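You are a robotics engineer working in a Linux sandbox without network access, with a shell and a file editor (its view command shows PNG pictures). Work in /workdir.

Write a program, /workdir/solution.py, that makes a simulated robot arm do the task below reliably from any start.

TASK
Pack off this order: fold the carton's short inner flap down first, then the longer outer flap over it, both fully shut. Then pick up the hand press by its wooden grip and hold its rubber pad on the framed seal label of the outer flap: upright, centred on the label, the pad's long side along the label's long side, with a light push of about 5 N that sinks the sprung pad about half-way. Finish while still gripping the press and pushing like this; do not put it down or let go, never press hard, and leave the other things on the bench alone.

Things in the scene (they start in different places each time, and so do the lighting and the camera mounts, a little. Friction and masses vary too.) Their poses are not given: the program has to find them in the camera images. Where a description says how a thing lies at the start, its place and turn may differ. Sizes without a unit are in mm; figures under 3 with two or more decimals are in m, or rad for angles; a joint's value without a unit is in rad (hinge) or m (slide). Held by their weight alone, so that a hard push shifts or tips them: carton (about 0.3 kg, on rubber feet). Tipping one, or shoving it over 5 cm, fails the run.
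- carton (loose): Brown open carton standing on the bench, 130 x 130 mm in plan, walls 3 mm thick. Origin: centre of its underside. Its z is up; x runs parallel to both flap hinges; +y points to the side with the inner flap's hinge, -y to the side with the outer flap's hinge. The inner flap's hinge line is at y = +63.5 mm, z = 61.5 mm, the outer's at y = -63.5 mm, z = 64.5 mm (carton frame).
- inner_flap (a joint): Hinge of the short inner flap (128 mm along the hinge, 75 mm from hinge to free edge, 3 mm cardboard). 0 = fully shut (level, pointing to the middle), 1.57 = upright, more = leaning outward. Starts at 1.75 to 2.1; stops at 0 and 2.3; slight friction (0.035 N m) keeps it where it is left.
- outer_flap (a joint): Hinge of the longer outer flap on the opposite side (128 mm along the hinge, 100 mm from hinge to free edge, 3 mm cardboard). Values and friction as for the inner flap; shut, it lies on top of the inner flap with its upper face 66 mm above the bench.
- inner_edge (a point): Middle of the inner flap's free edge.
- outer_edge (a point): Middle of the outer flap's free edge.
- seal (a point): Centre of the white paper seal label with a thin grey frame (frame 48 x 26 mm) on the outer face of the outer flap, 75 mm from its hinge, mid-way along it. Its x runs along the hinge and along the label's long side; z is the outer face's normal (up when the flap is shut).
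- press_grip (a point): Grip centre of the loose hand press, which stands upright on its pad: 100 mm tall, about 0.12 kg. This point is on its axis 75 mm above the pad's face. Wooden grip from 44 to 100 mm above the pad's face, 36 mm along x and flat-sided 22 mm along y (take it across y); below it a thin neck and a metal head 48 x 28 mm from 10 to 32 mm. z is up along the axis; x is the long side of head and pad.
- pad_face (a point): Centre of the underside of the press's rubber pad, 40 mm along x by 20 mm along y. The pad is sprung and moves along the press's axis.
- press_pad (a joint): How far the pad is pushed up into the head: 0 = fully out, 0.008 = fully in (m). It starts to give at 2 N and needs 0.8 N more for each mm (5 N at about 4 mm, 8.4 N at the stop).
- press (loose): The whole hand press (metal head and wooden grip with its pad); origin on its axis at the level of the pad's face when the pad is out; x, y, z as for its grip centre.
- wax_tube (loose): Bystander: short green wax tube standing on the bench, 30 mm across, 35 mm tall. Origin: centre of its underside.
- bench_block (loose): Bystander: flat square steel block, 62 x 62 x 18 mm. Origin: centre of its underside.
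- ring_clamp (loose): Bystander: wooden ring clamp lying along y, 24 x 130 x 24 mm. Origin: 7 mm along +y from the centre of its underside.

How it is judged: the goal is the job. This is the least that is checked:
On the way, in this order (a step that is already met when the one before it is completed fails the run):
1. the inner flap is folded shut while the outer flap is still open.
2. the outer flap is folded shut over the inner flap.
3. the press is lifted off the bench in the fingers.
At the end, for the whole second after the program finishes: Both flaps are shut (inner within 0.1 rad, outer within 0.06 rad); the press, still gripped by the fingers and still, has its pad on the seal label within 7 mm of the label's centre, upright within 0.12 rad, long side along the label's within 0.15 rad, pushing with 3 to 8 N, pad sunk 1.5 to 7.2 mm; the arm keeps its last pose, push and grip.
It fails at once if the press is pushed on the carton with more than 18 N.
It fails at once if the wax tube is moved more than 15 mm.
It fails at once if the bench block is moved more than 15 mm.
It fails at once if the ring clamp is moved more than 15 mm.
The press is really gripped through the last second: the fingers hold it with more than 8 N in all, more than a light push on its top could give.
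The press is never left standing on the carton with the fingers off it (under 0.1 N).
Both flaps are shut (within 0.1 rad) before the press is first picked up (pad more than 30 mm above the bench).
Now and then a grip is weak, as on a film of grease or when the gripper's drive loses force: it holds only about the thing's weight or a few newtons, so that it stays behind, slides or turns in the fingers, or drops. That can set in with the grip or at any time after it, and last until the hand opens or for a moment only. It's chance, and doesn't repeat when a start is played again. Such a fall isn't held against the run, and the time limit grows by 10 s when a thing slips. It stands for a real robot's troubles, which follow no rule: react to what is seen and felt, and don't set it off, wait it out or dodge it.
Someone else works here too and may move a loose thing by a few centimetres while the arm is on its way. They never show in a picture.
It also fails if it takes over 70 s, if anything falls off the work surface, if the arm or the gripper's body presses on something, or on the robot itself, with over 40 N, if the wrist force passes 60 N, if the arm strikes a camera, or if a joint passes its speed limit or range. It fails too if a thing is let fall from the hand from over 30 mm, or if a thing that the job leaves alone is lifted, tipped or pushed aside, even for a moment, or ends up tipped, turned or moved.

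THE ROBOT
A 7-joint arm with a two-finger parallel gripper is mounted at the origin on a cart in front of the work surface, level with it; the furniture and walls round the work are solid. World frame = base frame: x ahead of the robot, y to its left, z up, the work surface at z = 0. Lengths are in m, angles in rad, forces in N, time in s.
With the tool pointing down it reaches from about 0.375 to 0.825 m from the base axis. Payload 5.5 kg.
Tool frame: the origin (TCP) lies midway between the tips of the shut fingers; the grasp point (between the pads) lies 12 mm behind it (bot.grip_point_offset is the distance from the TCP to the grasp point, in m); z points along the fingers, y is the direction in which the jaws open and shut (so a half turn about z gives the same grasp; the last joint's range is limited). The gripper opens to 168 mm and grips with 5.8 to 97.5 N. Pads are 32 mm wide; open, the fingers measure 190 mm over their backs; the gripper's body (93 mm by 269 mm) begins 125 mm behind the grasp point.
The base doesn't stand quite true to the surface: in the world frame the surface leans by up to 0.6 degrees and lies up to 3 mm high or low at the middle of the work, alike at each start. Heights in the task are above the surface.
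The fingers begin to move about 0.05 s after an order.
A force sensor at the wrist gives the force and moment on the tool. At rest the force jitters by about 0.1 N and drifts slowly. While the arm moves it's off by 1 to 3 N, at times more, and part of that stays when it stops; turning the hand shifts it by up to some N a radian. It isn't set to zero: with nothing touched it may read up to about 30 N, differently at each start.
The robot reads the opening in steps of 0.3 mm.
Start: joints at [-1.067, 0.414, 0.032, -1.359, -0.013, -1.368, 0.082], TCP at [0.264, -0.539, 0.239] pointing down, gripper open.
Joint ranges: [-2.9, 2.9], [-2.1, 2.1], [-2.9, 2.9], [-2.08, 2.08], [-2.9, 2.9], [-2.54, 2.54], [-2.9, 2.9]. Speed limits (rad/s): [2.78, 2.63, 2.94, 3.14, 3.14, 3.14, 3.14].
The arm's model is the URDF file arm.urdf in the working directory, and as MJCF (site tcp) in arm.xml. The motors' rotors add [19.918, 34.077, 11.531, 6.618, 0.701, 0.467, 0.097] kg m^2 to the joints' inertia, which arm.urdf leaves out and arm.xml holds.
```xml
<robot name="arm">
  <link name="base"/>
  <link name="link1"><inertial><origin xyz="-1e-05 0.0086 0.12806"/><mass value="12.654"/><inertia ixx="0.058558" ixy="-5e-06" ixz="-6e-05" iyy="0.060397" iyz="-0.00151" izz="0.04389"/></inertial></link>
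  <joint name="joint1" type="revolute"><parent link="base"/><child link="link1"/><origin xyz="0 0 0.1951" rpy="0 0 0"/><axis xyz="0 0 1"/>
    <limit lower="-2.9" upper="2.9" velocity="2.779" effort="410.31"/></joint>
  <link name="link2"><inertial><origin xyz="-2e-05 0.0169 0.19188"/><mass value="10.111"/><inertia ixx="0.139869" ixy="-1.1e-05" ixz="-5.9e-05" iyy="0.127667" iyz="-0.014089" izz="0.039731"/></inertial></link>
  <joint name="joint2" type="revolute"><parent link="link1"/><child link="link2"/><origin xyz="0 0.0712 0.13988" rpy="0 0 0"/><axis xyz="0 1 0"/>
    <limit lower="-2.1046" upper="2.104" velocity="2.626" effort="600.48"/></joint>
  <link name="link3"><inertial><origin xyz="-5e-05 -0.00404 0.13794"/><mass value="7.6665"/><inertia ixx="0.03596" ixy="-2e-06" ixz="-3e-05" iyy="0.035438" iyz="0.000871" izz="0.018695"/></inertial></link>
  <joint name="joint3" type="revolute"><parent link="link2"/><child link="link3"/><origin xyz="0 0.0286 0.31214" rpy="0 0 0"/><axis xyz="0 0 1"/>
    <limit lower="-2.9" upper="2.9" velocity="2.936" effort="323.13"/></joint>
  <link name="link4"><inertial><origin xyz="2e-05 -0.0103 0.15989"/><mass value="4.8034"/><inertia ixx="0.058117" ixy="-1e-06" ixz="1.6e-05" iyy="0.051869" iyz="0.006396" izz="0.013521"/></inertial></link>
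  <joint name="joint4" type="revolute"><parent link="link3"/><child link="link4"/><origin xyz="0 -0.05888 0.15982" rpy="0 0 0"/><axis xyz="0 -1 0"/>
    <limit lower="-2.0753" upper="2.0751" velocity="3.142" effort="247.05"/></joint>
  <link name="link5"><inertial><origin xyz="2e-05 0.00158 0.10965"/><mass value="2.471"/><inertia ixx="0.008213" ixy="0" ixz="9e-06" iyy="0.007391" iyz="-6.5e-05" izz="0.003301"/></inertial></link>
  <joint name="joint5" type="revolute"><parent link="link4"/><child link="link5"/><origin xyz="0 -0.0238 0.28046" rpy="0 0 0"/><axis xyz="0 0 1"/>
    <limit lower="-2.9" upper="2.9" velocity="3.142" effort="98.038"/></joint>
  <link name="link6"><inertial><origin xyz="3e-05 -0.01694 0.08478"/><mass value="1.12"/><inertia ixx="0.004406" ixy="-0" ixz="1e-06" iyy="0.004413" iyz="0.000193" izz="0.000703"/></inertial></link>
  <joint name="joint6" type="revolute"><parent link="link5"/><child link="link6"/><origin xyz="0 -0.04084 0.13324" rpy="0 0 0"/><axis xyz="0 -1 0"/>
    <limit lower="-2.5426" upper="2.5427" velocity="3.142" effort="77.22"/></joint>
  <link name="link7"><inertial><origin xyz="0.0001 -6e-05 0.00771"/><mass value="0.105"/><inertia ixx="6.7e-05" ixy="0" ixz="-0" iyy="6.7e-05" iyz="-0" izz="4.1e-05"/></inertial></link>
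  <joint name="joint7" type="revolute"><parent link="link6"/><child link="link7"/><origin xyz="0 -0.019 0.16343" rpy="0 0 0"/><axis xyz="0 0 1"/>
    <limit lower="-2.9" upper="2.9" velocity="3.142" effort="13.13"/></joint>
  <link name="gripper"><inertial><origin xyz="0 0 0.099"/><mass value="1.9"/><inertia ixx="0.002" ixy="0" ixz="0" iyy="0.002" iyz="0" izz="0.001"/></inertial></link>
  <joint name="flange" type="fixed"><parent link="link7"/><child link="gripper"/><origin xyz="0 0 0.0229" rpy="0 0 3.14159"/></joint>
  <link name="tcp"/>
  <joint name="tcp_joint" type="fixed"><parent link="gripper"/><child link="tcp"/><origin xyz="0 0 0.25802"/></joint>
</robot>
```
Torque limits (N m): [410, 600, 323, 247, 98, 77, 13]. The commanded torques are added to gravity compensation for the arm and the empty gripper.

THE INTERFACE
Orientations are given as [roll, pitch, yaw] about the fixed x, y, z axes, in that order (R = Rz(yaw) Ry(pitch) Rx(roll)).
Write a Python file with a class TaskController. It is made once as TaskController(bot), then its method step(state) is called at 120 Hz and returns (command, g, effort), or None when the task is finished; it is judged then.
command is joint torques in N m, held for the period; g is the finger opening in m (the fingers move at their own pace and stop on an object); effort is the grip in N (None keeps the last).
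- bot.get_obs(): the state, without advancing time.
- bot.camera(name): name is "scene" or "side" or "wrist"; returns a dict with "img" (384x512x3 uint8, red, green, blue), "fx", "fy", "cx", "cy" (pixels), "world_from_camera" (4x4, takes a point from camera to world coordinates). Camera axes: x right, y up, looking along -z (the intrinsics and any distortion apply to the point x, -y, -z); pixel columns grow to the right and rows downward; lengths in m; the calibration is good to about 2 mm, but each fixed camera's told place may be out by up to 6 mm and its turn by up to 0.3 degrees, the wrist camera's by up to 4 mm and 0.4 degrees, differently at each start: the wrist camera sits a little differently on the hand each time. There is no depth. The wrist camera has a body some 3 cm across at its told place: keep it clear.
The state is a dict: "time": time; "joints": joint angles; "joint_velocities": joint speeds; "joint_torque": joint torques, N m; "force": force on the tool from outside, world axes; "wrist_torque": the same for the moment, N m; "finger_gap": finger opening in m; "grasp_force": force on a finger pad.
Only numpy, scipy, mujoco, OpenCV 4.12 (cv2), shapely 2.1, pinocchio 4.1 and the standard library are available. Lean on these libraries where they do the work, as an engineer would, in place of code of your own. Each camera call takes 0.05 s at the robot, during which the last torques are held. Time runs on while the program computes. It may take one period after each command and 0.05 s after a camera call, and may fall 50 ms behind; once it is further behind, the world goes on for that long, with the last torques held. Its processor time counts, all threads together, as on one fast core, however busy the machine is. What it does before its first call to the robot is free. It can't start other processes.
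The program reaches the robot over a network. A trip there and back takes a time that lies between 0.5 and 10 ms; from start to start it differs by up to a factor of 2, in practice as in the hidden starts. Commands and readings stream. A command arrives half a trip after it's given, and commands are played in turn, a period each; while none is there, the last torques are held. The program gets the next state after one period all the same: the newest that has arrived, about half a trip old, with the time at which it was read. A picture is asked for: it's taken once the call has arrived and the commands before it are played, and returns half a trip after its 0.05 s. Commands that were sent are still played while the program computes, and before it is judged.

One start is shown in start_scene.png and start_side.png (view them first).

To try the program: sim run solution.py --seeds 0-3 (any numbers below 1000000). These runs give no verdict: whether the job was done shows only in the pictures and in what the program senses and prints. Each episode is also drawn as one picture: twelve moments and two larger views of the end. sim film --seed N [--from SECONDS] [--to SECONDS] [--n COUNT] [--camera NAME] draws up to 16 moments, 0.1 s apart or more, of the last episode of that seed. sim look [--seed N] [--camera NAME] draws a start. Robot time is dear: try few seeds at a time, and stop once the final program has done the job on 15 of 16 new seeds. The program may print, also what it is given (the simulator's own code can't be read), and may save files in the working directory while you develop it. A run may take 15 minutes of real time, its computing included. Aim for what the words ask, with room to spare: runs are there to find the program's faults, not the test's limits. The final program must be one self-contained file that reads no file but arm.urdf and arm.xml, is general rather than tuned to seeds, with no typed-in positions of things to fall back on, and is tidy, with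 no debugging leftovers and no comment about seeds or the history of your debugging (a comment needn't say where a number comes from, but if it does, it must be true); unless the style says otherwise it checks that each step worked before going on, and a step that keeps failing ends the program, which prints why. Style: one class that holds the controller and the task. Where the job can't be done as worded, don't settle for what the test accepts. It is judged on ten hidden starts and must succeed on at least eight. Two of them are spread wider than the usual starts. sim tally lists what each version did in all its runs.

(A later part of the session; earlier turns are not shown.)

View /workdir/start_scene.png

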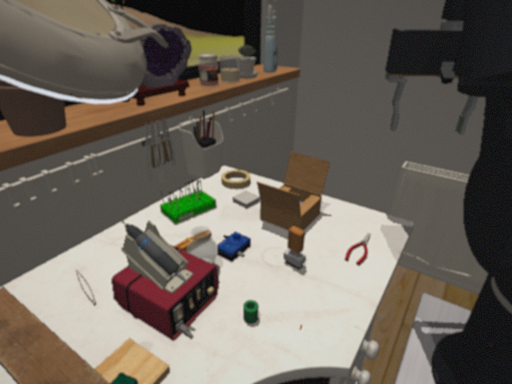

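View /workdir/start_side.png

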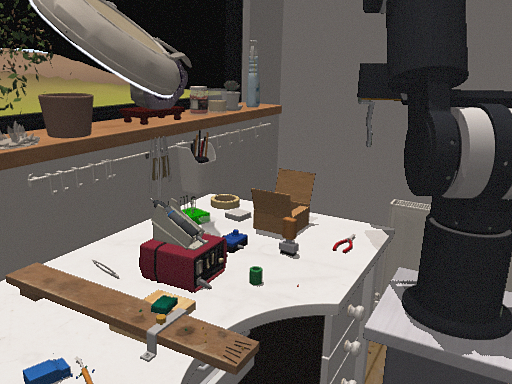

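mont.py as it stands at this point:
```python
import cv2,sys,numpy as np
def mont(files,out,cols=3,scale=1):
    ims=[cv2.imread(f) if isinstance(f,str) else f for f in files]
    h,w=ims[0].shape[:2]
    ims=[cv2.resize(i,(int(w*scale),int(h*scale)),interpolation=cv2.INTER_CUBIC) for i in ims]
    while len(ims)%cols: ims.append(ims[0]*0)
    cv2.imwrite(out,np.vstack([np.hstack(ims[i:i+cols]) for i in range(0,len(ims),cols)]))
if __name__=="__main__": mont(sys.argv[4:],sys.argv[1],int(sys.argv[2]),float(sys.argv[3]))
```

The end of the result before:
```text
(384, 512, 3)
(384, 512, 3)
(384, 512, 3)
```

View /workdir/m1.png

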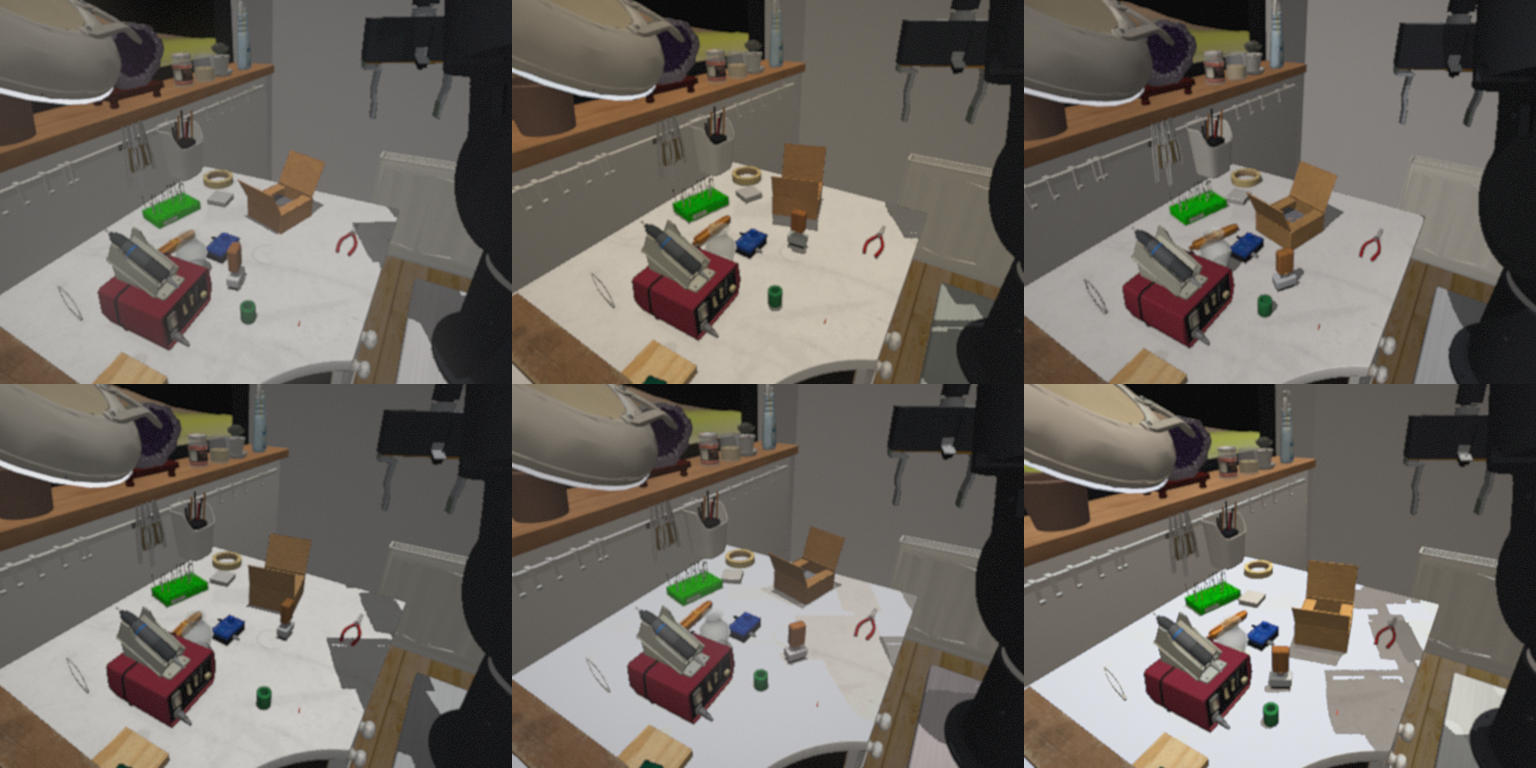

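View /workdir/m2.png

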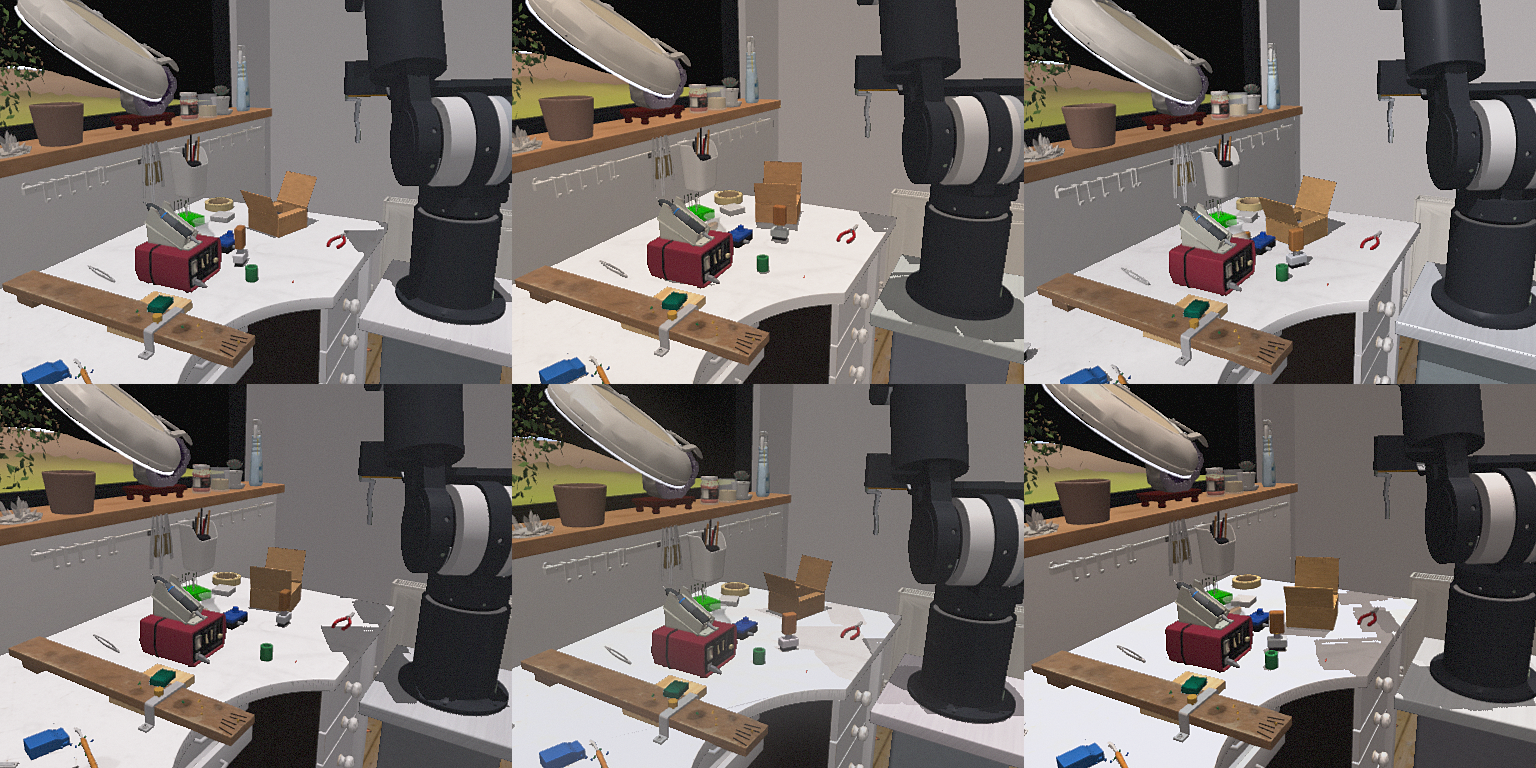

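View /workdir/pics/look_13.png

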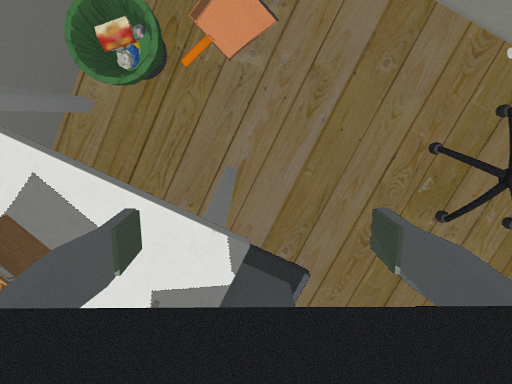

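```bash
cd /workdir; mkdir -p data; cat > probe0.py <<'E'
import numpy as np, pickle, time, os
class TaskController:
    def __init__(s,bot):
        s.bot=bot
        o=bot.get_obs(); print(o, bot.grip_point_offset, [a for a in dir(bot) if not a.startswith('_')])
        d={n:bot.camera(n) for n in ('scene','side','wrist')}
        np.set_printoptions(precision=4,suppress=True)
        for n in d: print(n,{k:v for k,v in d[n].items() if k!='img'})
        d['obs']=o
        pickle.dump(d,open('data/p0.pkl','wb'))
    def step(s,st): return None
E
sim run probe0.py --seeds 0; ls data
```

```text
seed 0: ran (1.45 s)
  peaks (forces smoothed over 0.04 s; joint_speed as a share of its limit): {'wrist_N': 0.04, 'joint_speed': 0.0}
  printed:
    {'time': 0.0, 'joints': array([-1.06650171,  0.41456295,  0.03216135, -1.35974458, -0.01312383,
           -1.36841237,  0.08150943]), 'joint_velocities': array([-1.12056335e-03, -4.64530827e-04, -9.23742251e-04, -3.66582271e-05,
            5.26164539e-04,  1.71643435e-03,  1.69759632e-04]), 'joint_torque': array([-3.72850321e-01, -7.01665567e+01, -3.76185544e+00,  2.90001687e+01,
           -1.77312721e+00, -8.22449513e-03,  2.27877752e-02]), 'force': array([ 2.96990613,  5.69673286, -9.54129831]), 'wrist_torque': array([ 0.17667484, -0.01173349,  0.04681685]), 'grasp_force': 0.0, 'finger_gap': 0.16779000000000002} 0.0115 ['Unreachable', 'camera', 'get_obs', 'grip_point_offset']
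    scene {'fx': 335.48930701225765, 'fy': 335.48930701225765, 'cx': 251.6628049432583, 'cy': 190.8456694743641, 'world_from_camera': array([[-0.8771,  0.21  , -0.432 ,  0.1795],
           [-0.4795, -0.4345,  0.7624,  0.4889],
           [-0.0276,  0.8759,  0.4818,  0.5259],
           [ 0.    ,  0.    ,  0.    ,  1.    ]])}
    side {'fx': 455.9785994874542, 'fy': 455.9785994874542, 'cx': 250.34634292054253, 'cy': 193.69763727384804, 'world_from_camera': array([[-0.881 ,  0.1111, -0.4598, -0.0528],
           [-0.4726, -0.2481,  0.8456,  0.971 ],
           [-0.0202,  0.9623,  0.2711,  0.4779],
           [ 0.    ,  0.    ,  0.    ,  1.    ]])}
    wrist {'fx': 340.6621136281649, 'fy': 340.6621136281649, 'cx': 251.74890812238993, 'cy': 192.39505135101606, 'world_from_camera': array([[-0.8983,  0.4287,  0.0961,  0.3   ],
           [-0.4394, -0.8762, -0.198 , -0.6064],
           [-0.0007, -0.2201,  0.9755,  0.4746],
           [ 0.    ,  0.    ,  0.    ,  1.    ]])}
1 run
p0.pkl
```

```bash
cd /workdir; cat > u.py <<'E'
import numpy as np, pickle, cv2, mujoco
np.set_printoptions(precision=4,suppress=True,linewidth=160)
m=mujoco.MjModel.from_xml_path('arm.xml'); md=mujoco.MjData(m)
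def fk(q):
    md.qpos[:]=q; mujoco.mj_kinematics(m,md); T=np.eye(4); T[:3,:3]=md.site_xmat[0].reshape(3,3); T[:3,3]=md.site_xpos[0]; return T
def ray(c,u,v):
    T=c['world_from_camera']; d=T[:3,:3]@np.array([(u-c['cx'])/c['fx'],-(v-c['cy'])/c['fy'],-1]); return T[:3,3],d/np.linalg.norm(d)
def onz(c,u,v,z=0):
    o,d=ray(c,u,v); return o+d*(z-o[2])/d[2]
def tri(*a):
    A=0;b=0
    for c,u,v in a:
        o,d=ray(c,u,v);P=np.eye(3)-np.outer(d,d);A=A+P;b=b+P@o
    return np.linalg.solve(A,b)
E
python3 -c "
from u import *
d=pickle.load(open('data/p0.pkl','rb'))
T=fk(d['obs']['joints']);print(T);print(np.linalg.inv(T)@d['wrist']['world_from_camera'])
print(md.xpos)
s,e=d['scene'],d['side']
for n,p in dict(carton=(280,220),press=(235,287),wax=(248,320),block=(220,202),corner=(395,208),corner2=(215,165),red=(170,345),red2=(210,300),blue=(222,252),pliers=(347,243),front=(350,360)).items(): print(n,onz(s,*p))
print('shelf end',tri((s,272,68),(e,271,110)))
print('lamp tip',tri((s,120,88),(e,172,88)))
print('motor tip',tri((s,110,231),(e,146,204)))
cv2.imwrite('m1.png',np.hstack([cv2.resize(c['img'][...,::-1],None,fx=2,fy=2,interpolation=cv2.INTER_CUBIC) for c in (s,e)]))
"
```

View /workdir/m1.png

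```text
[[ 0.4394 -0.8983 -0.0004  0.2635]
 [-0.8983 -0.4394  0.0008 -0.5388]
 [-0.0009 -0.     -1.      0.238 ]
 [ 0.      0.      0.      1.    ]]
[[ 0.      0.9757  0.2192  0.0766]
 [ 1.     -0.0002  0.0006 -0.0031]
 [ 0.0007  0.2192 -0.9757 -0.2367]
 [ 0.      0.      0.      1.    ]]
[[ 0.      0.      0.    ]
 [ 0.      0.      0.1951]
 [ 0.0623  0.0344  0.335 ]
 [ 0.1481 -0.0619  0.6207]
 [ 0.1285 -0.1482  0.7662]
 [ 0.2484 -0.3964  0.7093]
 [ 0.28   -0.5294  0.6824]
 [ 0.2636 -0.539   0.5189]
 [ 0.2636 -0.539   0.496 ]]
carton [ 0.4984 -0.2294  0.    ]
press [0.4782 0.0474 0.    ]
wax [0.4113 0.1099 0.    ]
block [ 0.7049 -0.2382  0.    ]
corner [ 0.225  -0.4343  0.    ]
corner2 [ 0.8752 -0.4618  0.    ]
red [0.5086 0.2216 0.    ]
red2 [0.5052 0.102  0.    ]
blue [ 0.5674 -0.0385  0.    ]
pliers [ 0.3057 -0.2096  0.    ]
front [0.2185 0.1028 0.    ]
shelf end [ 0.8863 -0.9802  0.2741]
lamp tip [0.5782 0.1549 0.4319]
motor tip [0.6717 0.1669 0.1614]
```

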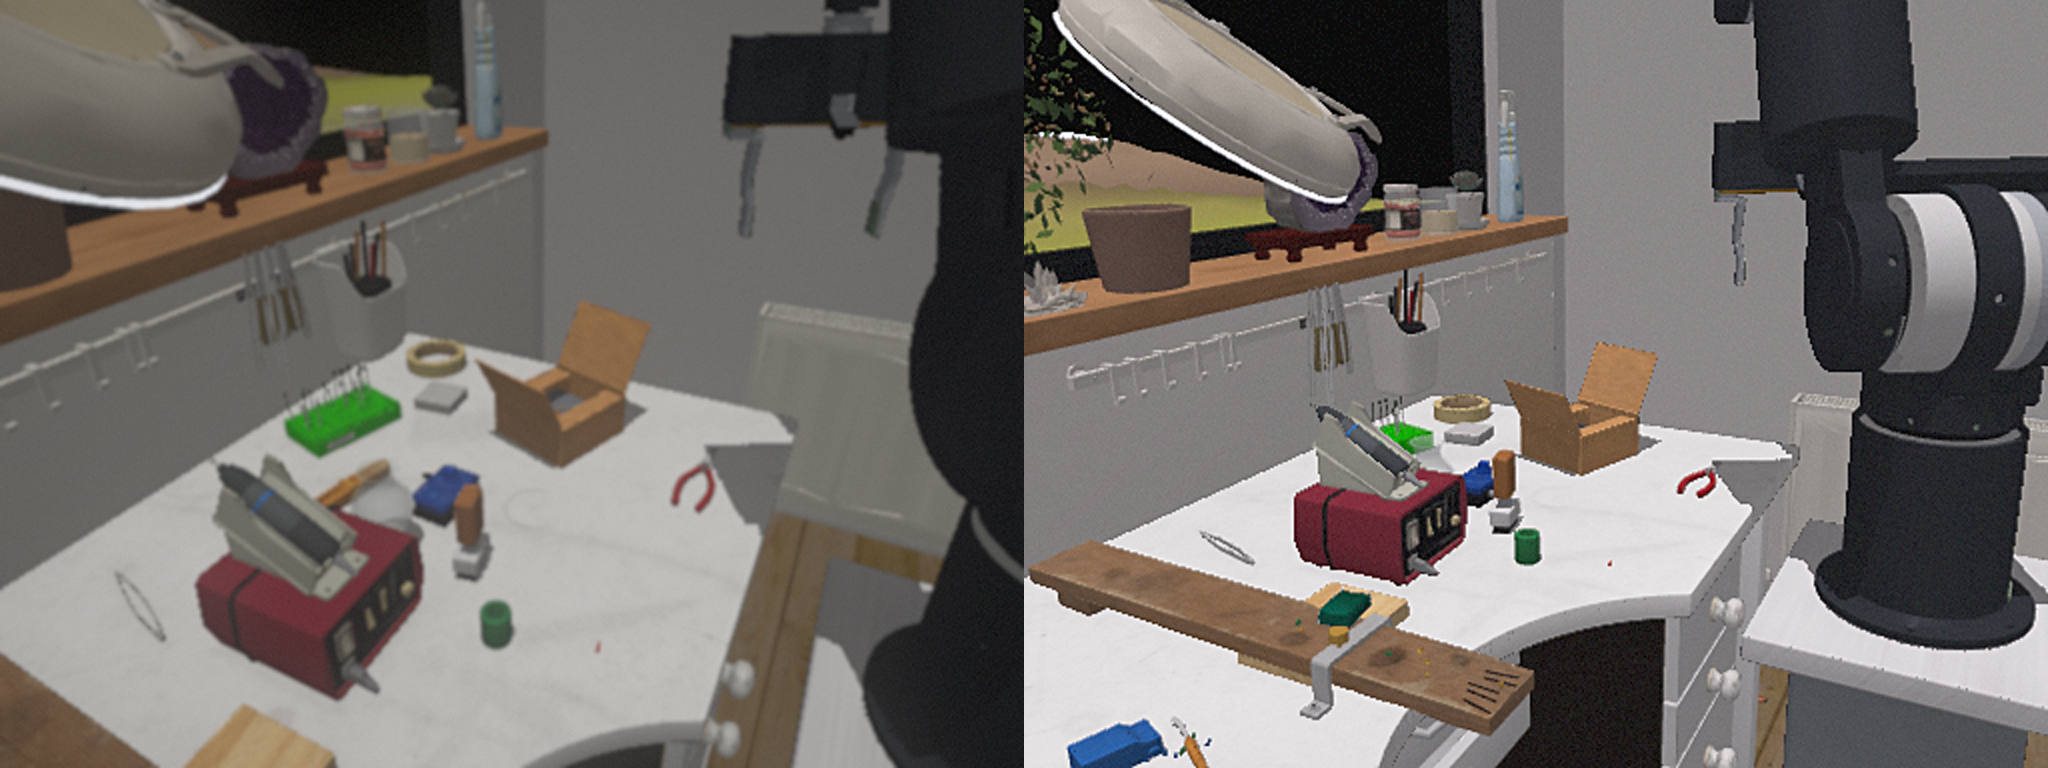

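```bash
cd /workdir; cat > core.py <<'E'
import cv2
import mujoco
import numpy as np
from scipy.interpolate import CubicSpline
from scipy.spatial.transform import Rotation, Slerp
import pickle,time,os
DT=1/120
def pose(p,R):
    T=np.eye(4);T[:3,:3]=R;T[:3,3]=p;return T
def down(yaw): return Rotation.from_euler('xyz',[np.pi,0,yaw]).as_matrix()
class TaskController:
    def __init__(self,bot):
        self.model=mujoco.MjModel.from_xml_path('arm.xml'); self.data=mujoco.MjData(self.model)
        self.bot=bot; self.state=bot.get_obs()
        self.q_ref=self.state['joints'].copy(); self.v_ref=np.zeros(7); self.a_ref=np.zeros(7)
        self.integral=np.zeros(7); self.gap=0.168; self.effort=30
        self.script=self.run(); self.log=[]; self.shots=[]
    def step(self,state):
        self.state=state
        try: next(self.script)
        except StopIteration:
            pickle.dump((self.log,self.shots),open('data/s%d.pkl'%len([f for f in os.listdir('data') if f[0]=='s']),'wb')); return None
        tau=self.servo()
        self.log.append(dict(state,q_ref=self.q_ref.copy(),v_ref=self.v_ref.copy(),a_ref=self.a_ref.copy(),tau=tau))
        return tau,self.gap,self.effort
    def servo(self):
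        q,v=self.state['joints'],self.state['joint_velocities']
        m,d=self.model,self.data
        d.qpos[:]=q; d.qvel[:]=self.v_ref; m.opt.gravity[:]=0
        mujoco.mj_forward(m,d)
        w=np.array([22,22,22,22,26,26,30.])
        e=self.q_ref-q
        self.integral=np.clip(self.integral+4*e*DT,-0.02,0.02)
        tau=np.zeros(7)
        mujoco.mj_mulM(m,d,tau,self.a_ref+w*w*(e+self.integral)+1.6*w*(self.v_ref-v))
        return tau+d.qfrc_bias
    def fk(self,q):
        self.data.qpos[:]=q; mujoco.mj_kinematics(self.model,self.data)
        return pose(self.data.site_xpos[0],self.data.site_xmat[0].reshape(3,3))
    def ik(self,T,q):
        q=q.copy(); J=np.zeros((6,7)); lim=self.model.jnt_range[:,1]
        for _ in range(40):
            now=self.fk(q); mujoco.mj_comPos(self.model,self.data); mujoco.mj_jacSite(self.model,self.data,J[:3],J[3:],0)
            err=np.r_[T[:3,3]-now[:3,3],cv2.Rodrigues(T[:3,:3]@now[:3,:3].T)[0].ravel()]
            wall=np.exp(np.minimum((np.abs(q)-lim+0.12)/0.04,6))
            w=np.array([0.01,0.01,1,0.01,0.01,0.01,0.001])
            grad=np.sign(q)*wall; grad[2]+=q[2]
            H=w+wall/0.04+0.3
            A=np.block([[np.diag(H),J.T],[J,-1e-9*np.eye(6)]])
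            dq=np.linalg.solve(A,np.r_[-grad,err])[:7]
            q+=dq*min(1,0.2/np.abs(dq).max())
            if np.abs(dq).max()<2e-4: break
        return q,np.abs(err).max(),_
    def move(self,T,dur):
        A=self.fk(self.q_ref); s=np.linspace(0,1,12); sl=Slerp([0,1],Rotation.from_matrix([A[:3,:3],T[:3,:3]]))
        qs=[self.q_ref]
        for u in s[1:]: qs.append(self.ik(pose(A[:3,3]*(1-u)+T[:3,3]*u,sl(u).as_matrix()),qs[-1])[0])
        sp=CubicSpline(s,qs); yield; t0=self.state['time']
        while (u:=(self.state['time']-t0)/dur)<1:
            x=u**3*(10-15*u+6*u*u); v=30*u*u*(1-u)**2/dur; a=60*u*(1-u)*(1-2*u)/dur**2
            self.q_ref=sp(x); self.v_ref=sp(x,1)*v; self.a_ref=sp(x,2)*v*v+sp(x,1)*a; yield
        self.q_ref=qs[-1]; self.v_ref=np.zeros(7); self.a_ref=np.zeros(7)
        for _ in range(30): yield
    def shot(self,*names):
        for n in names:
            self.shots.append(dict(self.bot.camera(n),name=n,q=self.state['joints'],t=self.state['time'])); yield; yield
    def run(self):
        yield from self.shot('scene','side')
        yield from self.move(pose([.48,-.24,.24],down(0)),1.4); yield from self.shot('wrist')
        self.gap=0
        yield from self.move(pose([.48,-.11,.19],down(0)),.8); yield from self.shot('wrist','scene','side')
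        self.gap=0.08
        yield from self.move(pose([.45,-.02,.15],down(0)),.8); yield from self.shot('wrist','scene','side')
E
python3 -c "
from core import *
np.set_printoptions(precision=3,suppress=True)
class B:
    def get_obs(s): return dict(joints=np.array([0,.41,0,-1.36,0,-1.37,0]))
c=TaskController(B())
for z in (.063,.01):
  q=c.q_ref
  for r in (.55,.5,.47,.45,.43,.41,.39,.37,.35):
    q,e,n=c.ik(pose([r,0,z],down(0)),q);print(z,r,q,round(e,5),n,c.data.xpos[4])
"; sim run core.py --seeds 0-1
```

```text
0.063 0.55 [ 0.079  0.477 -0.001 -1.734  0.001 -0.931  0.077] 0.0 5 [0.213 0.058 0.754]
0.063 0.5 [ 0.109  0.398 -0.029 -1.864  0.015 -0.88   0.072] 0.0 5 [0.176 0.06  0.771]
0.063 0.47 [ 0.184  0.369 -0.115 -1.92   0.055 -0.856  0.041] 0.0 6 [0.154 0.071 0.778]
0.063 0.45 [ 0.27   0.363 -0.212 -1.945  0.1   -0.844  0.004] 0.0 5 [0.139 0.082 0.781]
0.063 0.43 [ 0.376  0.368 -0.334 -1.964  0.16  -0.835 -0.044] 0.0 5 [0.125 0.097 0.782]
0.063 0.41 [ 0.498  0.385 -0.472 -1.979  0.233 -0.83  -0.103] 0.0 4 [0.111 0.114 0.782]
0.063 0.39 [ 0.629  0.417 -0.624 -1.992  0.326 -0.832 -0.178] 0.0 4 [0.099 0.136 0.78 ]
0.063 0.37 [ 0.762  0.472 -0.789 -2.003  0.446 -0.845 -0.276] 0.0 4 [0.088 0.164 0.774]
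0.063 0.35 [ 0.883  0.559 -0.962 -2.014  0.6   -0.879 -0.411] 0.0 4 [0.082 0.204 0.761]
0.01 0.55 [ 0.08   0.551 -0.003 -1.773  0.002 -0.818  0.076] 2e-05 4 [0.243 0.061 0.737]
0.01 0.5 [ 0.137  0.489 -0.066 -1.894  0.045 -0.76   0.046] 0.0 6 [0.211 0.07  0.753]
0.01 0.47 [ 0.242  0.48  -0.191 -1.937  0.131 -0.737 -0.026] 0.0 6 [0.192 0.091 0.759]
0.01 0.45 [ 0.336  0.489 -0.304 -1.956  0.213 -0.728 -0.094] 0.0 5 [0.18  0.109 0.76 ]
0.01 0.43 [ 0.44   0.509 -0.431 -1.971  0.312 -0.726 -0.178] 0.0 4 [0.169 0.131 0.759]
0.01 0.41 [ 0.55   0.544 -0.568 -1.984  0.43  -0.733 -0.278] 0.0 4 [0.159 0.156 0.755]
0.01 0.39 [ 0.66   0.598 -0.714 -1.996  0.568 -0.755 -0.397] 0.0 4 [0.151 0.187 0.747]
0.01 0.37 [ 0.762  0.676 -0.868 -2.009  0.728 -0.8   -0.538] 0.0 3 [0.146 0.224 0.731]
0.01 0.35 [ 0.849  0.789 -1.031 -2.025  0.91  -0.88  -0.703] 0.0 3 [0.146 0.271 0.703]
seed 0: ran (5.69 s)
  peaks (forces smoothed over 0.04 s; joint_speed as a share of its limit): {'wrist_N': 2.91, 'joint_speed': 0.33}
seed 1: ran (5.69 s)
  peaks (forces smoothed over 0.04 s; joint_speed as a share of its limit): {'wrist_N': 2.91, 'joint_speed': 0.33}
seed 0 drawn, picture: /workdir/pics/film_3_0.png
seed 1 drawn, picture: /workdir/pics/film_3_1.png
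2 run
```

```bash
cd /workdir; ls data; python3 -c "
from u import *; from mont import mont
import glob
ims=[]
for f in sorted(glob.glob('data/s*.pkl')):
  log,sh=pickle.load(open(f,'rb'))
  ims+=[s['img'][...,::-1] for s in sh if s['name']=='wrist']
  for s in sh:
    if s['name']=='wrist': print((np.linalg.inv(fk(s['q']))@s['world_from_camera'])[:3].ravel(), s['fx'],s['cx'],s['cy'])
for l in log[::12]: print(round(l['time'],3),(fk(l['q_ref'])-fk(l['joints']))[:3,3].round(5)*1e3,((l['q_ref']-l['joints'])*1e3).round(1),l['tau'].round(1),l['force'].round(1),round(l['finger_gap'],4),round(l['grasp_force'],1))
print(np.unique(np.diff([l['time'] for l in log]).round(4),return_counts=True))
mont(ims,'m1.png',3,1.3)
"
```

View /workdir/m1.png

View /workdir/pics/film_3_0.png

```text
p0.pkl
s0.pkl
s1.pkl
[ 0.      0.9757  0.2192  0.0766  1.     -0.0002  0.0006 -0.0031  0.0007  0.2192 -0.9757 -0.2367] 340.6621136281649 251.74890812238993 192.39505135101606
[ 0.0001  0.9757  0.2192  0.0766  1.     -0.0002  0.0006 -0.0031  0.0007  0.2192 -0.9757 -0.2367] 340.6621136281649 251.74890812238993 192.39505135101606
[ 0.      0.9757  0.2192  0.0766  1.     -0.0002  0.0006 -0.0031  0.0007  0.2192 -0.9757 -0.2367] 340.6621136281649 251.74890812238993 192.39505135101606
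[ 0.      0.9757  0.2192  0.0766  1.     -0.0002  0.0006 -0.0031  0.0007  0.2192 -0.9757 -0.2367] 340.6621136281649 251.74890812238993 192.39505135101606
[ 0.      0.9757  0.2192  0.0766  1.     -0.0002  0.0006 -0.0031  0.0007  0.2192 -0.9757 -0.2367] 340.6621136281649 251.74890812238993 192.39505135101606
[ 0.      0.9757  0.2192  0.0766  1.     -0.0002  0.0006 -0.0031  0.0007  0.2192 -0.9757 -0.2367] 340.6621136281649 251.74890812238993 192.39505135101606
0.0 [0. 0. 0.] [0. 0. 0. 0. 0. 0. 0.] [ 0.7  0.1 -0.5 -0.3 -0.  -0.  -0. ] [ 0.8 -5.4 -2.5] 0.1678 0.0
0.2 [ 0.11  0.17 -0.01] [ 0.5 -0.1 -0.4 -0.2  0.2  0.1 -0.5] [ 44.8 -22.6 -17.5  -6.8   1.   -0.   -0.3] [-0.4 -6.1 -2.4] 0.1678 0.0
0.3 [ 0.66  0.93 -0.29] [ 1.5 -1.1 -2.  -2.1  3.1  1.8 -5.3] [ 67.1 -55.7 -25.2 -18.7   4.5   1.2  -0.8] [-0.3 -7.3 -2.1] 0.1678 0.0
0.4 [ 2.09 -0.68 -0.46] [ 1.1 -1.  -1.8 -2.3  4.2  6.8 -4.6] [ 52.7 -67.7  -5.4 -20.8   3.7   4.4  -0.8] [-0.6 -6.9 -1.4] 0.1678 0.0
0.5 [ 2.   -1.29 -0.35] [ 0.7 -0.7 -1.1 -1.6  2.6  7.1 -3. ] [ 41.7 -69.1   8.4 -19.9   3.3   4.   -0.7] [-0.6 -5.3 -1.5] 0.1678 0.0
0.6 [ 1.99 -0.47 -0.28] [ 0.6 -0.4  1.  -1.   0.9  4.4 -2. ] [ 75.2 -31.8  -4.9 -10.9   3.8   3.8  -0.8] [-1.1 -6.5 -2.2] 0.1678 0.0
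0.7 [ 1.12 -0.17 -0.17] [ 0.4 -0.3  0.5 -0.7  0.5  2.5 -1.3] [ 50.1 -19.8  -0.2  -7.8   3.3   3.7  -0.7] [ 1.3 -6.1 -4.3] 0.1678 0.0
0.8 [ 0.82  0.1  -0.09] [ 0.4 -0.1  0.7 -0.3  0.2  1.3 -0.8] [38.4  0.8 -1.9 -3.4  3.1  3.7 -0.7] [ 0.4 -6.4 -2.1] 0.1678 0.0
0.9 [ 0.56  0.22 -0.06] [ 0.3  0.   0.6 -0.   0.1  0.5 -0.4] [19.5  8.8 -1.  -1.7  2.9  3.7 -0.6] [ 1.3 -4.  -2.6] 0.1678 0.0
1.0 [ 0.4   0.27 -0.03] [ 0.2  0.1  0.6  0.1  0.   0.  -0. ] [-0.3  5.6 -0.9 -2.6  2.7  3.6 -0.6] [ 2.1 -4.4 -0.8] 0.1678 0.0
1.1 [0.6  0.06 0.1 ] [ 0.   0.7  0.6  1.3  0.  -0.5  0.2] [-15.9  37.6   0.1   8.2   2.5   3.7  -0.5] [ 1.1 -3.5 -2.3] 0.1678 0.0
1.2 [ 1.38 -0.38  0.59] [-0.1  2.3  0.6  4.6 -0.  -2.2  0.4] [-22.7  35.5   1.1  13.6   2.4   2.8  -0.5] [ 2.1 -2.6 -3.3] 0.1678 0.0
1.3 [0.27 0.08 0.56] [-0.3  1.8  0.6  3.9 -0.  -4.1  0.5] [-22.9  17.9   2.1   8.    2.4   1.4  -0.4] [ 1.9 -2.7 -0.9] 0.1678 0.0
1.4 [-0.95  0.54  0.38] [-0.4  1.   0.6  2.4 -0.  -5.3  0.5] [-14.   14.    4.4   7.1   2.6   0.4  -0.4] [ 2.8 -2.9 -2.5] 0.1678 0.0
1.5 [-1.59  0.79  0.22] [-0.4  0.5  0.6  1.3 -0.  -5.7  0.5] [ 5.1 19.9  7.2  8.1  2.9 -0.5 -0.5] [ 1.7 -4.1 -2.5] 0.1678 0.0
1.6 [-1.84  0.91  0.14] [-0.4  0.3  0.7  0.8 -0.  -5.7  0.4] [17.  22.8  9.5  9.3  3.2 -1.4 -0.5] [ 1.  -4.4 -2.5] 0.1678 0.0
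1.7 [-1.97  0.97  0.09] [-0.4  0.1  0.7  0.5 -0.  -5.7  0.4] [14.5 23.  11.6  9.   3.1 -2.4 -0.5] [ 1.2 -4.4 -2.4] 0.1678 0.0
1.85 [-2.05  1.    0.08] [-0.4  0.1  0.7  0.3 -0.  -5.7  0.4] [13.4 23.8 12.7  9.4  3.2 -3.4 -0.5] [ 1.3 -4.4 -2.3] 0.1678 0.0
1.95 [-2.34  1.35 -0.31] [-0.  -0.8  0.7 -1.8  0.  -4.2  2.6] [ 53.9 -47.8  16.7 -24.4   4.   -2.7   0.2] [ 2.4 -6.3 -1.7] 0.1641 0.0
2.05 [ 0.86 -0.02 -0.72] [ 0.1 -2.2  0.4 -4.7  0.   7.  10.2] [ 67.3 -58.6  15.  -28.3   4.1   5.1   0.9] [ 0.6 -6.2 -1. ] 0.1458 0.0
2.15 [ 3.67 -1.12 -0.71] [ 0.2 -1.7  0.  -4.   0.  13.2  7.7] [ 56.7 -32.9  14.6 -19.4   3.8   5.    0.8] [ 1.2 -4.2 -2.4] 0.1241 0.0
2.25 [ 2.75 -0.66 -0.49] [ 0.3 -1.  -0.1 -2.5  0.   9.4  4.9] [ 31.6 -12.3  12.4  -9.    3.4   4.4   0.7] [ 3.1 -4.3 -3.2] 0.1024 0.0
2.35 [ 1.61 -0.37 -0.29] [ 0.2 -0.5 -0.3 -1.4  0.   5.5  3. ] [-1.6 -3.4  7.4 -2.   2.8  4.   0.6] [ 1.3 -2.7 -2.1] 0.0804 0.0
2.45 [ 0.8  -0.32 -0.12] [ 0.2 -0.2 -0.6 -0.7  0.1  2.9  1.6] [-26.4  -9.4   3.7   1.8   2.5   3.6   0.4] [ 1.1 -3.3 -3.1] 0.0587 0.0
2.55 [ 0.27 -0.41 -0.  ] [ 0.  -0.1 -0.9 -0.2  0.2  1.2  0.5] [-28.8 -15.8  -0.    0.2   2.4   3.4   0.4] [ 1.1 -2.  -3.9] 0.0367 0.0
2.65 [-0.03 -0.44  0.05] [-0.1  0.  -1.   0.1  0.2  0.2 -0.1] [  7.3 -22.8  -0.2  -7.6   2.9   3.6   0.5] [ 1.3 -3.7 -2.6] 0.0147 0.0
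2.75 [-0.11 -0.48  0.09] [-0.2  0.1 -0.9  0.3  0.2 -0.1 -0.3] [ 16.1 -23.6  -1.8  -9.    3.1   3.7   0.5] [ 1.5 -4.4 -2.5] 0.002 0.0
2.85 [-0.11 -0.49  0.1 ] [-0.2  0.  -0.9  0.3  0.2 -0.1 -0.3] [ 15.5 -22.3  -4.2  -8.9   3.1   3.7   0.5] [ 1.4 -4.4 -2.4] 0.0006 0.0
3.058 [-0.12 -0.49  0.09] [-0.2  0.1 -0.9  0.3  0.2 -0.1 -0.3] [ 13.9 -20.7  -6.3  -8.6   3.    3.7   0.5] [ 1.4 -4.4 -2.4] 0.0006 0.0
3.208 [-0.04 -0.36  0.02] [ 0.  -0.  -0.9 -0.   0.3  0.3  0.1] [ 44.9 -39.3  -8.4 -19.5   3.6   4.1   0.7] [ 2.  -5.7 -2.5] 0.0028 0.0
3.308 [-0.11 -0.39 -0.02] [ 0.2 -0.  -1.3 -0.2  0.4  0.5  0.3] [ 56.  -42.2 -13.5 -22.4   3.8   4.2   0.7] [ 1.7 -5.3 -2. ] 0.0206 0.0
3.408 [ 0.   -0.28 -0.05] [ 0.3 -0.  -1.1 -0.2  0.4  0.7  0.4] [ 52.8 -32.6 -14.7 -18.    3.5   4.3   0.7] [ 2.5 -6.  -1.5] 0.042 0.0
3.508 [ 0.09 -0.24 -0.05] [ 0.3 -0.  -0.7 -0.2 -0.   0.8  0.5] [ 42.3 -15.  -20.3 -10.3   3.3   4.3   0.7] [ 0.  -4.7 -1.8] 0.064 0.0
3.608 [ 0.09 -0.11 -0.05] [ 0.3 -0.  -0.5 -0.2  0.   0.6  0.4] [ 16.1  -5.6 -20.9  -3.2   3.    4.    0.6] [ 1.2 -3.6 -4.3] 0.0778 0.0
3.708 [ 0.01 -0.05 -0.02] [ 0.1  0.  -0.3 -0.1  0.1  0.2  0.1] [-19.4 -13.1 -12.2  -0.6   2.7   3.8   0.5] [ 0.7 -3.  -3.4] 0.0798 0.0
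3.808 [-0.09 -0.01 -0.01] [ 0.   0.1 -0.1  0.1  0.1 -0.3 -0.3] [-33.5 -17.2  -5.2  -1.8   2.5   3.6   0.4] [ 1.  -3.1 -3.1] 0.0801 0.0
3.908 [-0.18 -0.   -0.04] [-0.1  0.3  0.   0.2  0.1 -0.6 -0.4] [  1.  -17.8 -10.6  -7.4   2.9   3.6   0.5] [ 0.8 -3.9 -2.6] 0.0801 0.0
4.008 [-0.18 -0.06 -0.04] [-0.2  0.3  0.1  0.2  0.  -0.6 -0.4] [ 15.5 -16.4 -12.8  -9.5   3.    3.7   0.5] [ 1.2 -4.2 -2.5] 0.0801 0.0
4.108 [-0.18 -0.1  -0.04] [-0.3  0.3  0.1  0.2 -0.  -0.6 -0.4] [ 15.  -12.7 -12.6  -9.1   3.1   3.6   0.5] [ 1.5 -4.3 -2.3] 0.0801 0.0
4.258 [-0.17 -0.1  -0.04] [-0.3  0.3  0.1  0.2 -0.  -0.6 -0.5] [ 13.7 -11.9 -12.8  -8.8   3.1   3.5   0.5] [ 1.3 -4.5 -2.4] 0.0801 0.0
(array([0.0083, 0.0084, 0.0583, 0.0584, 0.0666]), array([307, 155,   6,   2,   1]))
```

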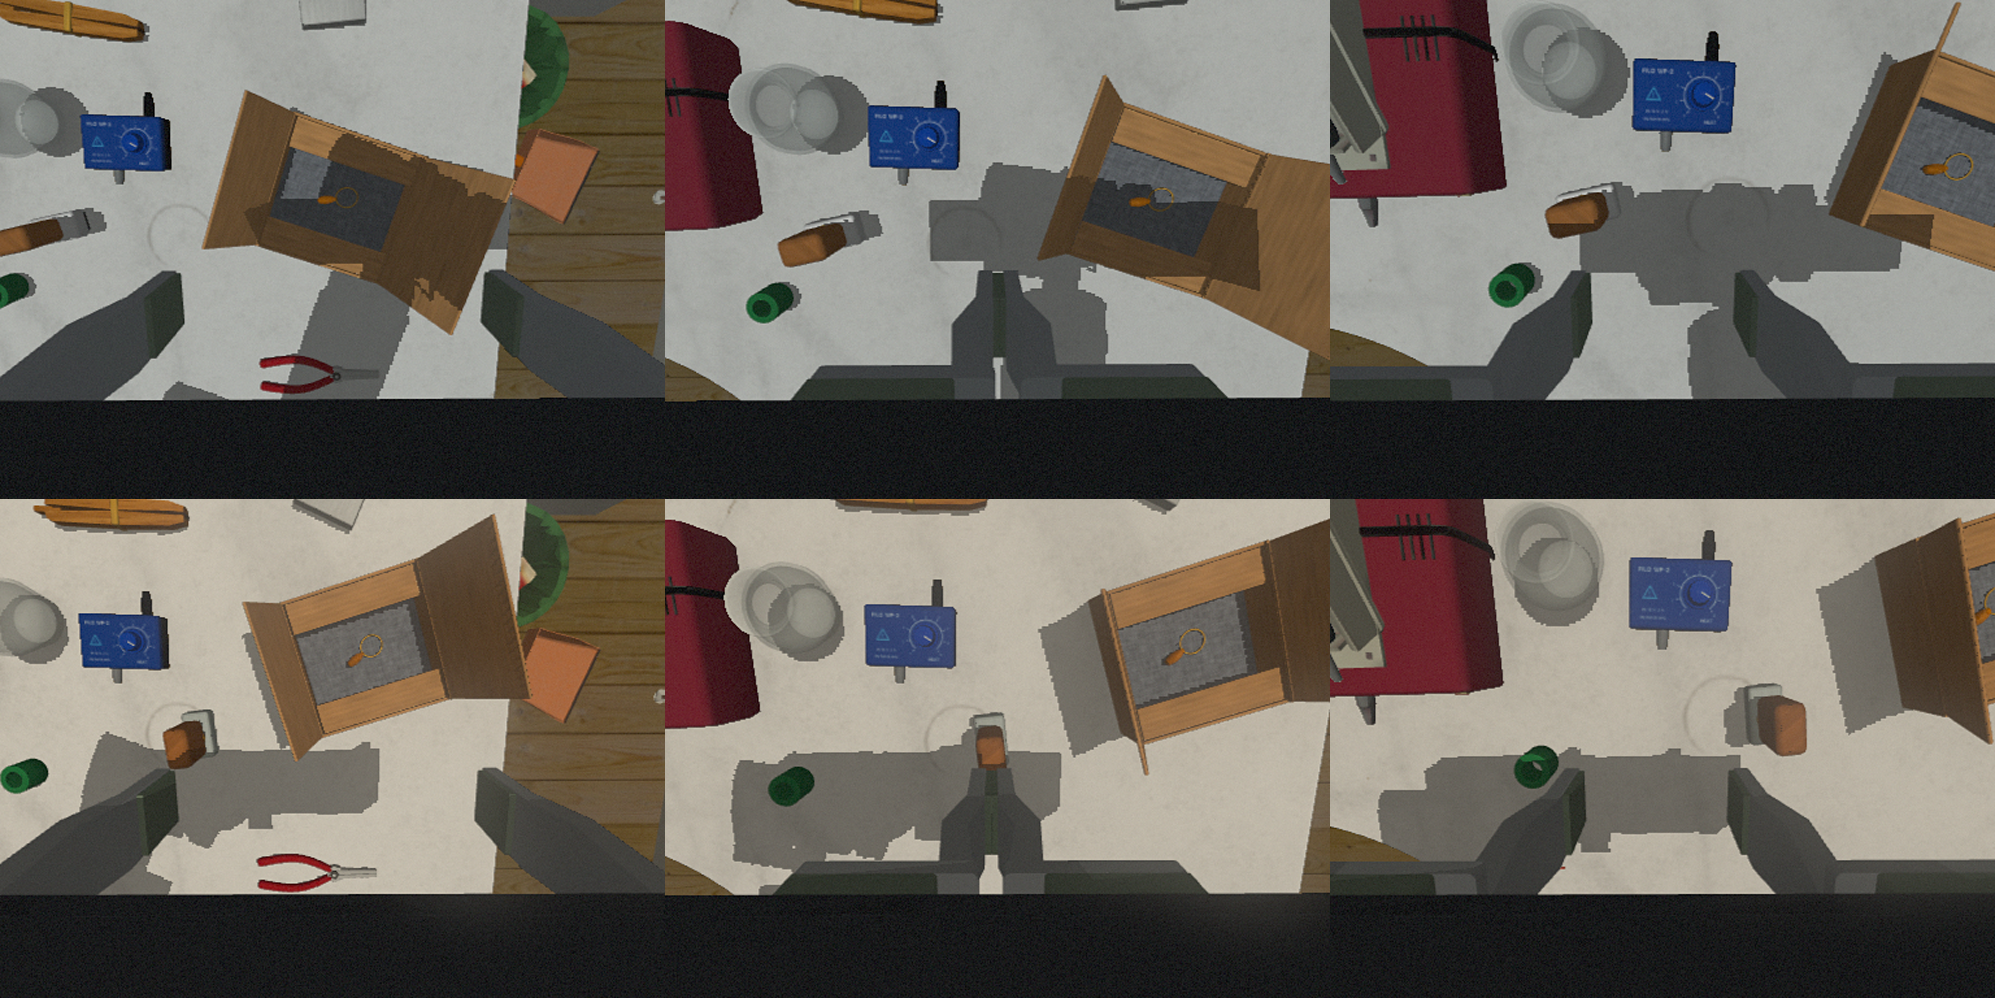

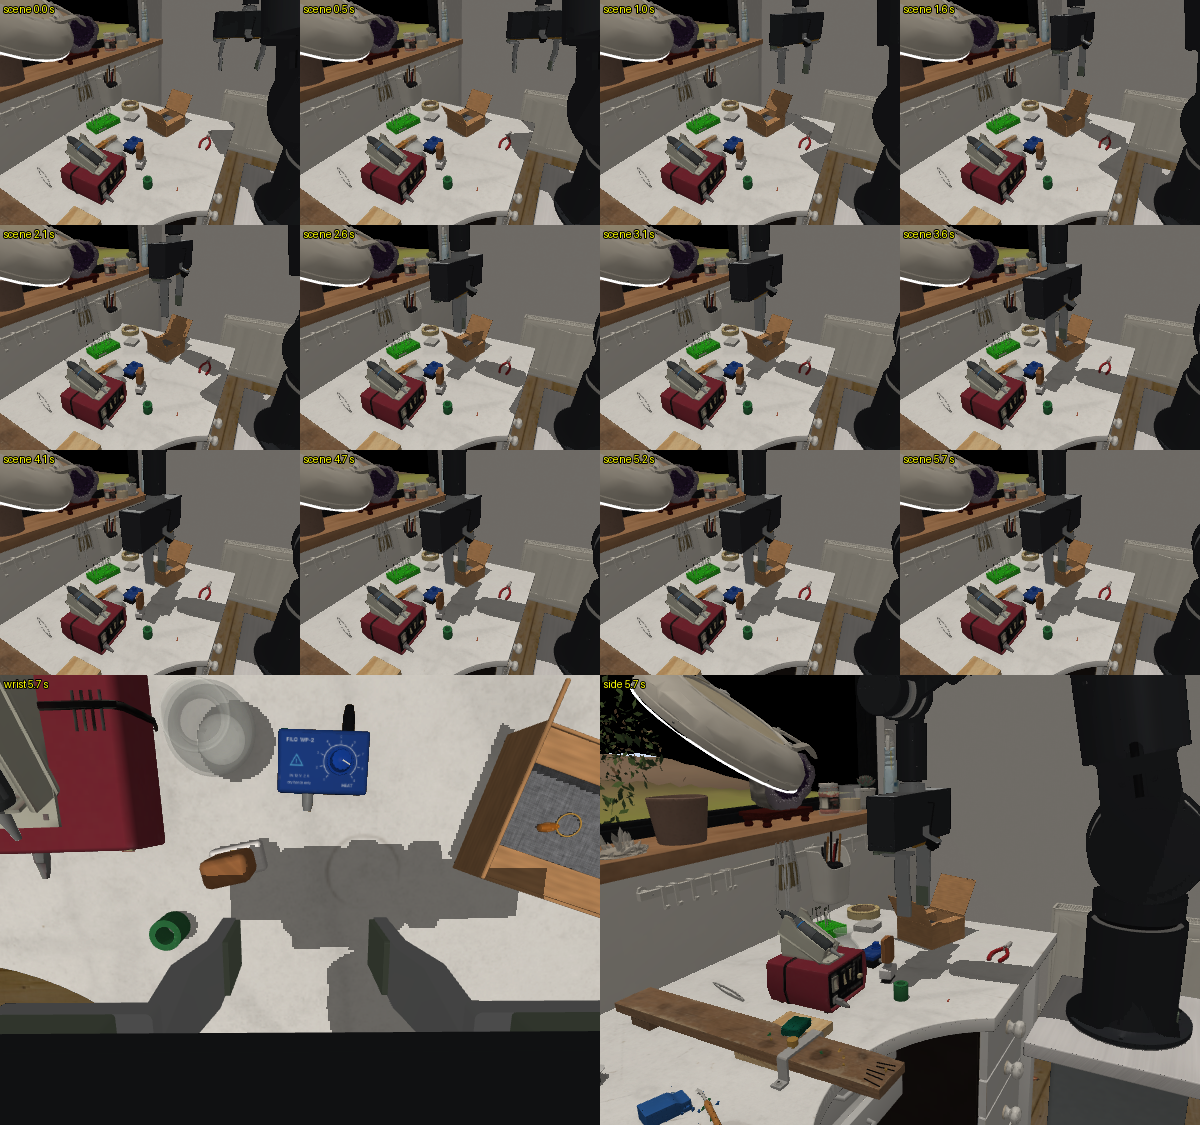

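```bash
cd /workdir; cat > idn.py <<'E'
from u import *
from scipy.signal import savgol_filter as sg
from scipy.optimize import least_squares
g0=m.opt.gravity.copy()
for f in ('data/s0.pkl','data/s1.pkl'):
  log,sh=pickle.load(open(f,'rb'))
  A=lambda k:np.array([l[k] for l in log])
  q,v,tau,jt=A('joints'),A('joint_velocities'),A('tau'),A('joint_torque')
  a=sg(v,9,2,deriv=1,delta=1/120,axis=0)
  idn=[];G=[]
  for i in range(len(q)):
    m.opt.gravity[:]=0; md.qpos[:]=q[i];md.qvel[:]=v[i];md.qacc[:]=a[i];mujoco.mj_inverse(m,md);idn.append(md.qfrc_inverse.copy())
    m.opt.gravity[:]=g0; md.qvel[:]=0;md.qacc[:]=0;mujoco.mj_inverse(m,md);G.append(md.qfrc_inverse.copy())
  for k in range(5): print(k,np.std((jt-G)-np.roll(tau,k,0),0))
  r=sg(np.roll(tau,2,0),9,2,axis=0)-idn
  for j in range(7):
    k=np.abs(v[:,j])>0.02
    X=np.c_[np.sign(v[k,j]),v[k,j]];c=np.linalg.lstsq(X,r[k,j])[0];print(j,c,np.std(X@c-r[k,j]),(v[k,j]>0).mean(),abs(v[:,j]).max())
  print('noise',v[-15:].std(0),q[-10:].std(0)*1e3)
log,sh=pickle.load(open('data/s0.pkl','rb'))
pts=[]
for c in sh[:2]:
  im=c['img'][:110,:180].min(2); vv,uu=np.nonzero(im>np.percentile(im,99)); pts.append([(c,a,b) for a,b in zip(uu,vv) if c['name']=='scene' or a>60][::3])
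def res(p):
  n=np.array([p[3],p[4],1]);n/=np.linalg.norm(n);o=[]
  for c,a,b in pts[0]+pts[1]:
    O,d=ray(c,a,b);e1=np.cross(n,[1,0,0]);e1/=np.linalg.norm(e1);t=np.linspace(0,6.283,500)
    P=p[:3]+p[5]*(np.outer(np.cos(t),e1)+np.outer(np.sin(t),np.cross(n,e1)))-O
    o.append(np.linalg.norm(np.cross(P,d),axis=1).min())
  res.P=P+O
  return o
s=least_squares(res,[.6,.27,.48,0,-.5,.11],loss='soft_l1',f_scale=.003,diff_step=1e-3);print(s.x,np.median(s.fun));print(res.P[::32])
E
python3 idn.py
```

```text
0 [2.6705 2.3388 0.8584 0.8872 0.0744 0.1429 0.0369]
1 [1.7986 0.8983 0.5886 0.5717 0.146  0.1693 0.0372]
2 [2.8711 2.368  1.1398 1.0445 0.2161 0.2667 0.0495]
3 [4.5028 3.863  1.7463 1.6841 0.2785 0.3806 0.0664]
4 [6.2548 5.4801 2.3567 2.358  0.3393 0.4982 0.0852]
0 [14.2682 18.714 ] 2.0968043433022796 1.0 0.9193211703551738
1 [22.5228 38.4286] 1.3317896661907216 0.13821138211382114 0.2982805316593693
2 [10.8202 36.439 ] 0.71487510517619 0.0 0.17088729437307246
3 [8.8515 8.7106] 0.4094158587930491 0.12627986348122866 0.49483838418381804
4 [3.1161 2.0926] 0.035579358230979755 1.0 0.07741347553129886
5 [3.7337 1.9816] 0.043916694167056784 1.0 0.38220049693929053
6 [0.5234 0.2865] 0.013873822834781014 0.5244299674267101 0.5955299811437854
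noise [0.0005 0.0005 0.0005 0.0005 0.0005 0.0007 0.0005] [0.0047 0.0056 0.0065 0.0057 0.0186 0.0034 0.0042]
0 [2.6865 2.3529 0.8724 0.8901 0.0761 0.1421 0.0365]
1 [1.7368 0.8473 0.6292 0.5871 0.1412 0.1688 0.037 ]
2 [2.8016 2.3896 1.1402 1.0589 0.2144 0.2658 0.0495]
3 [4.4318 3.8863 1.7386 1.7004 0.2767 0.379  0.0662]
4 [6.1687 5.5241 2.3474 2.3707 0.3369 0.4953 0.0847]
0 [14.2659 18.7115] 2.0930792978542847 1.0 0.9196347129584793
1 [22.4573 38.8078] 1.3549290366005962 0.14056224899598393 0.2981383078056249
2 [10.8901 35.9144] 0.7075059407018442 0.0 0.1714957128597711
3 [8.8462 8.718 ] 0.41060629800252846 0.1292517006802721 0.49544737576049647
4 [3.1158 2.0284] 0.02809095022121906 1.0 0.07796358496456873
5 [3.7335 1.9833] 0.04440945546514658 1.0 0.38179026592991944
6 [0.5236 0.2861] 0.013791388753685534 0.5244299674267101 0.5949472604089051
noise [0.0004 0.0007 0.0007 0.0005 0.0005 0.0008 0.0006] [0.004  0.0052 0.0053 0.0041 0.0048 0.0045 0.0056]
[ 0.5581  0.3022  0.4525  0.0625 -0.2989  0.1287] 0.0008374329210104443
[[0.5581 0.4256 0.4894]
 [0.5076 0.4149 0.4893]
 [0.4653 0.3861 0.4834]
 [0.4378 0.3439 0.4725]
 [0.4296 0.295  0.4584]
 [0.4419 0.2473 0.4433]
 [0.4729 0.2083 0.4298]
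 [0.5175 0.1845 0.4198]
 [0.5685 0.1794 0.4152]
 [0.618  0.1941 0.4164]
 [0.6578 0.2261 0.4235]
 [0.6816 0.2702 0.4352]
 [0.6856 0.3195 0.4497]
 [0.6693 0.3661 0.4646]
 [0.6351 0.4024 0.4776]
 [0.5885 0.4226 0.4866]]
```

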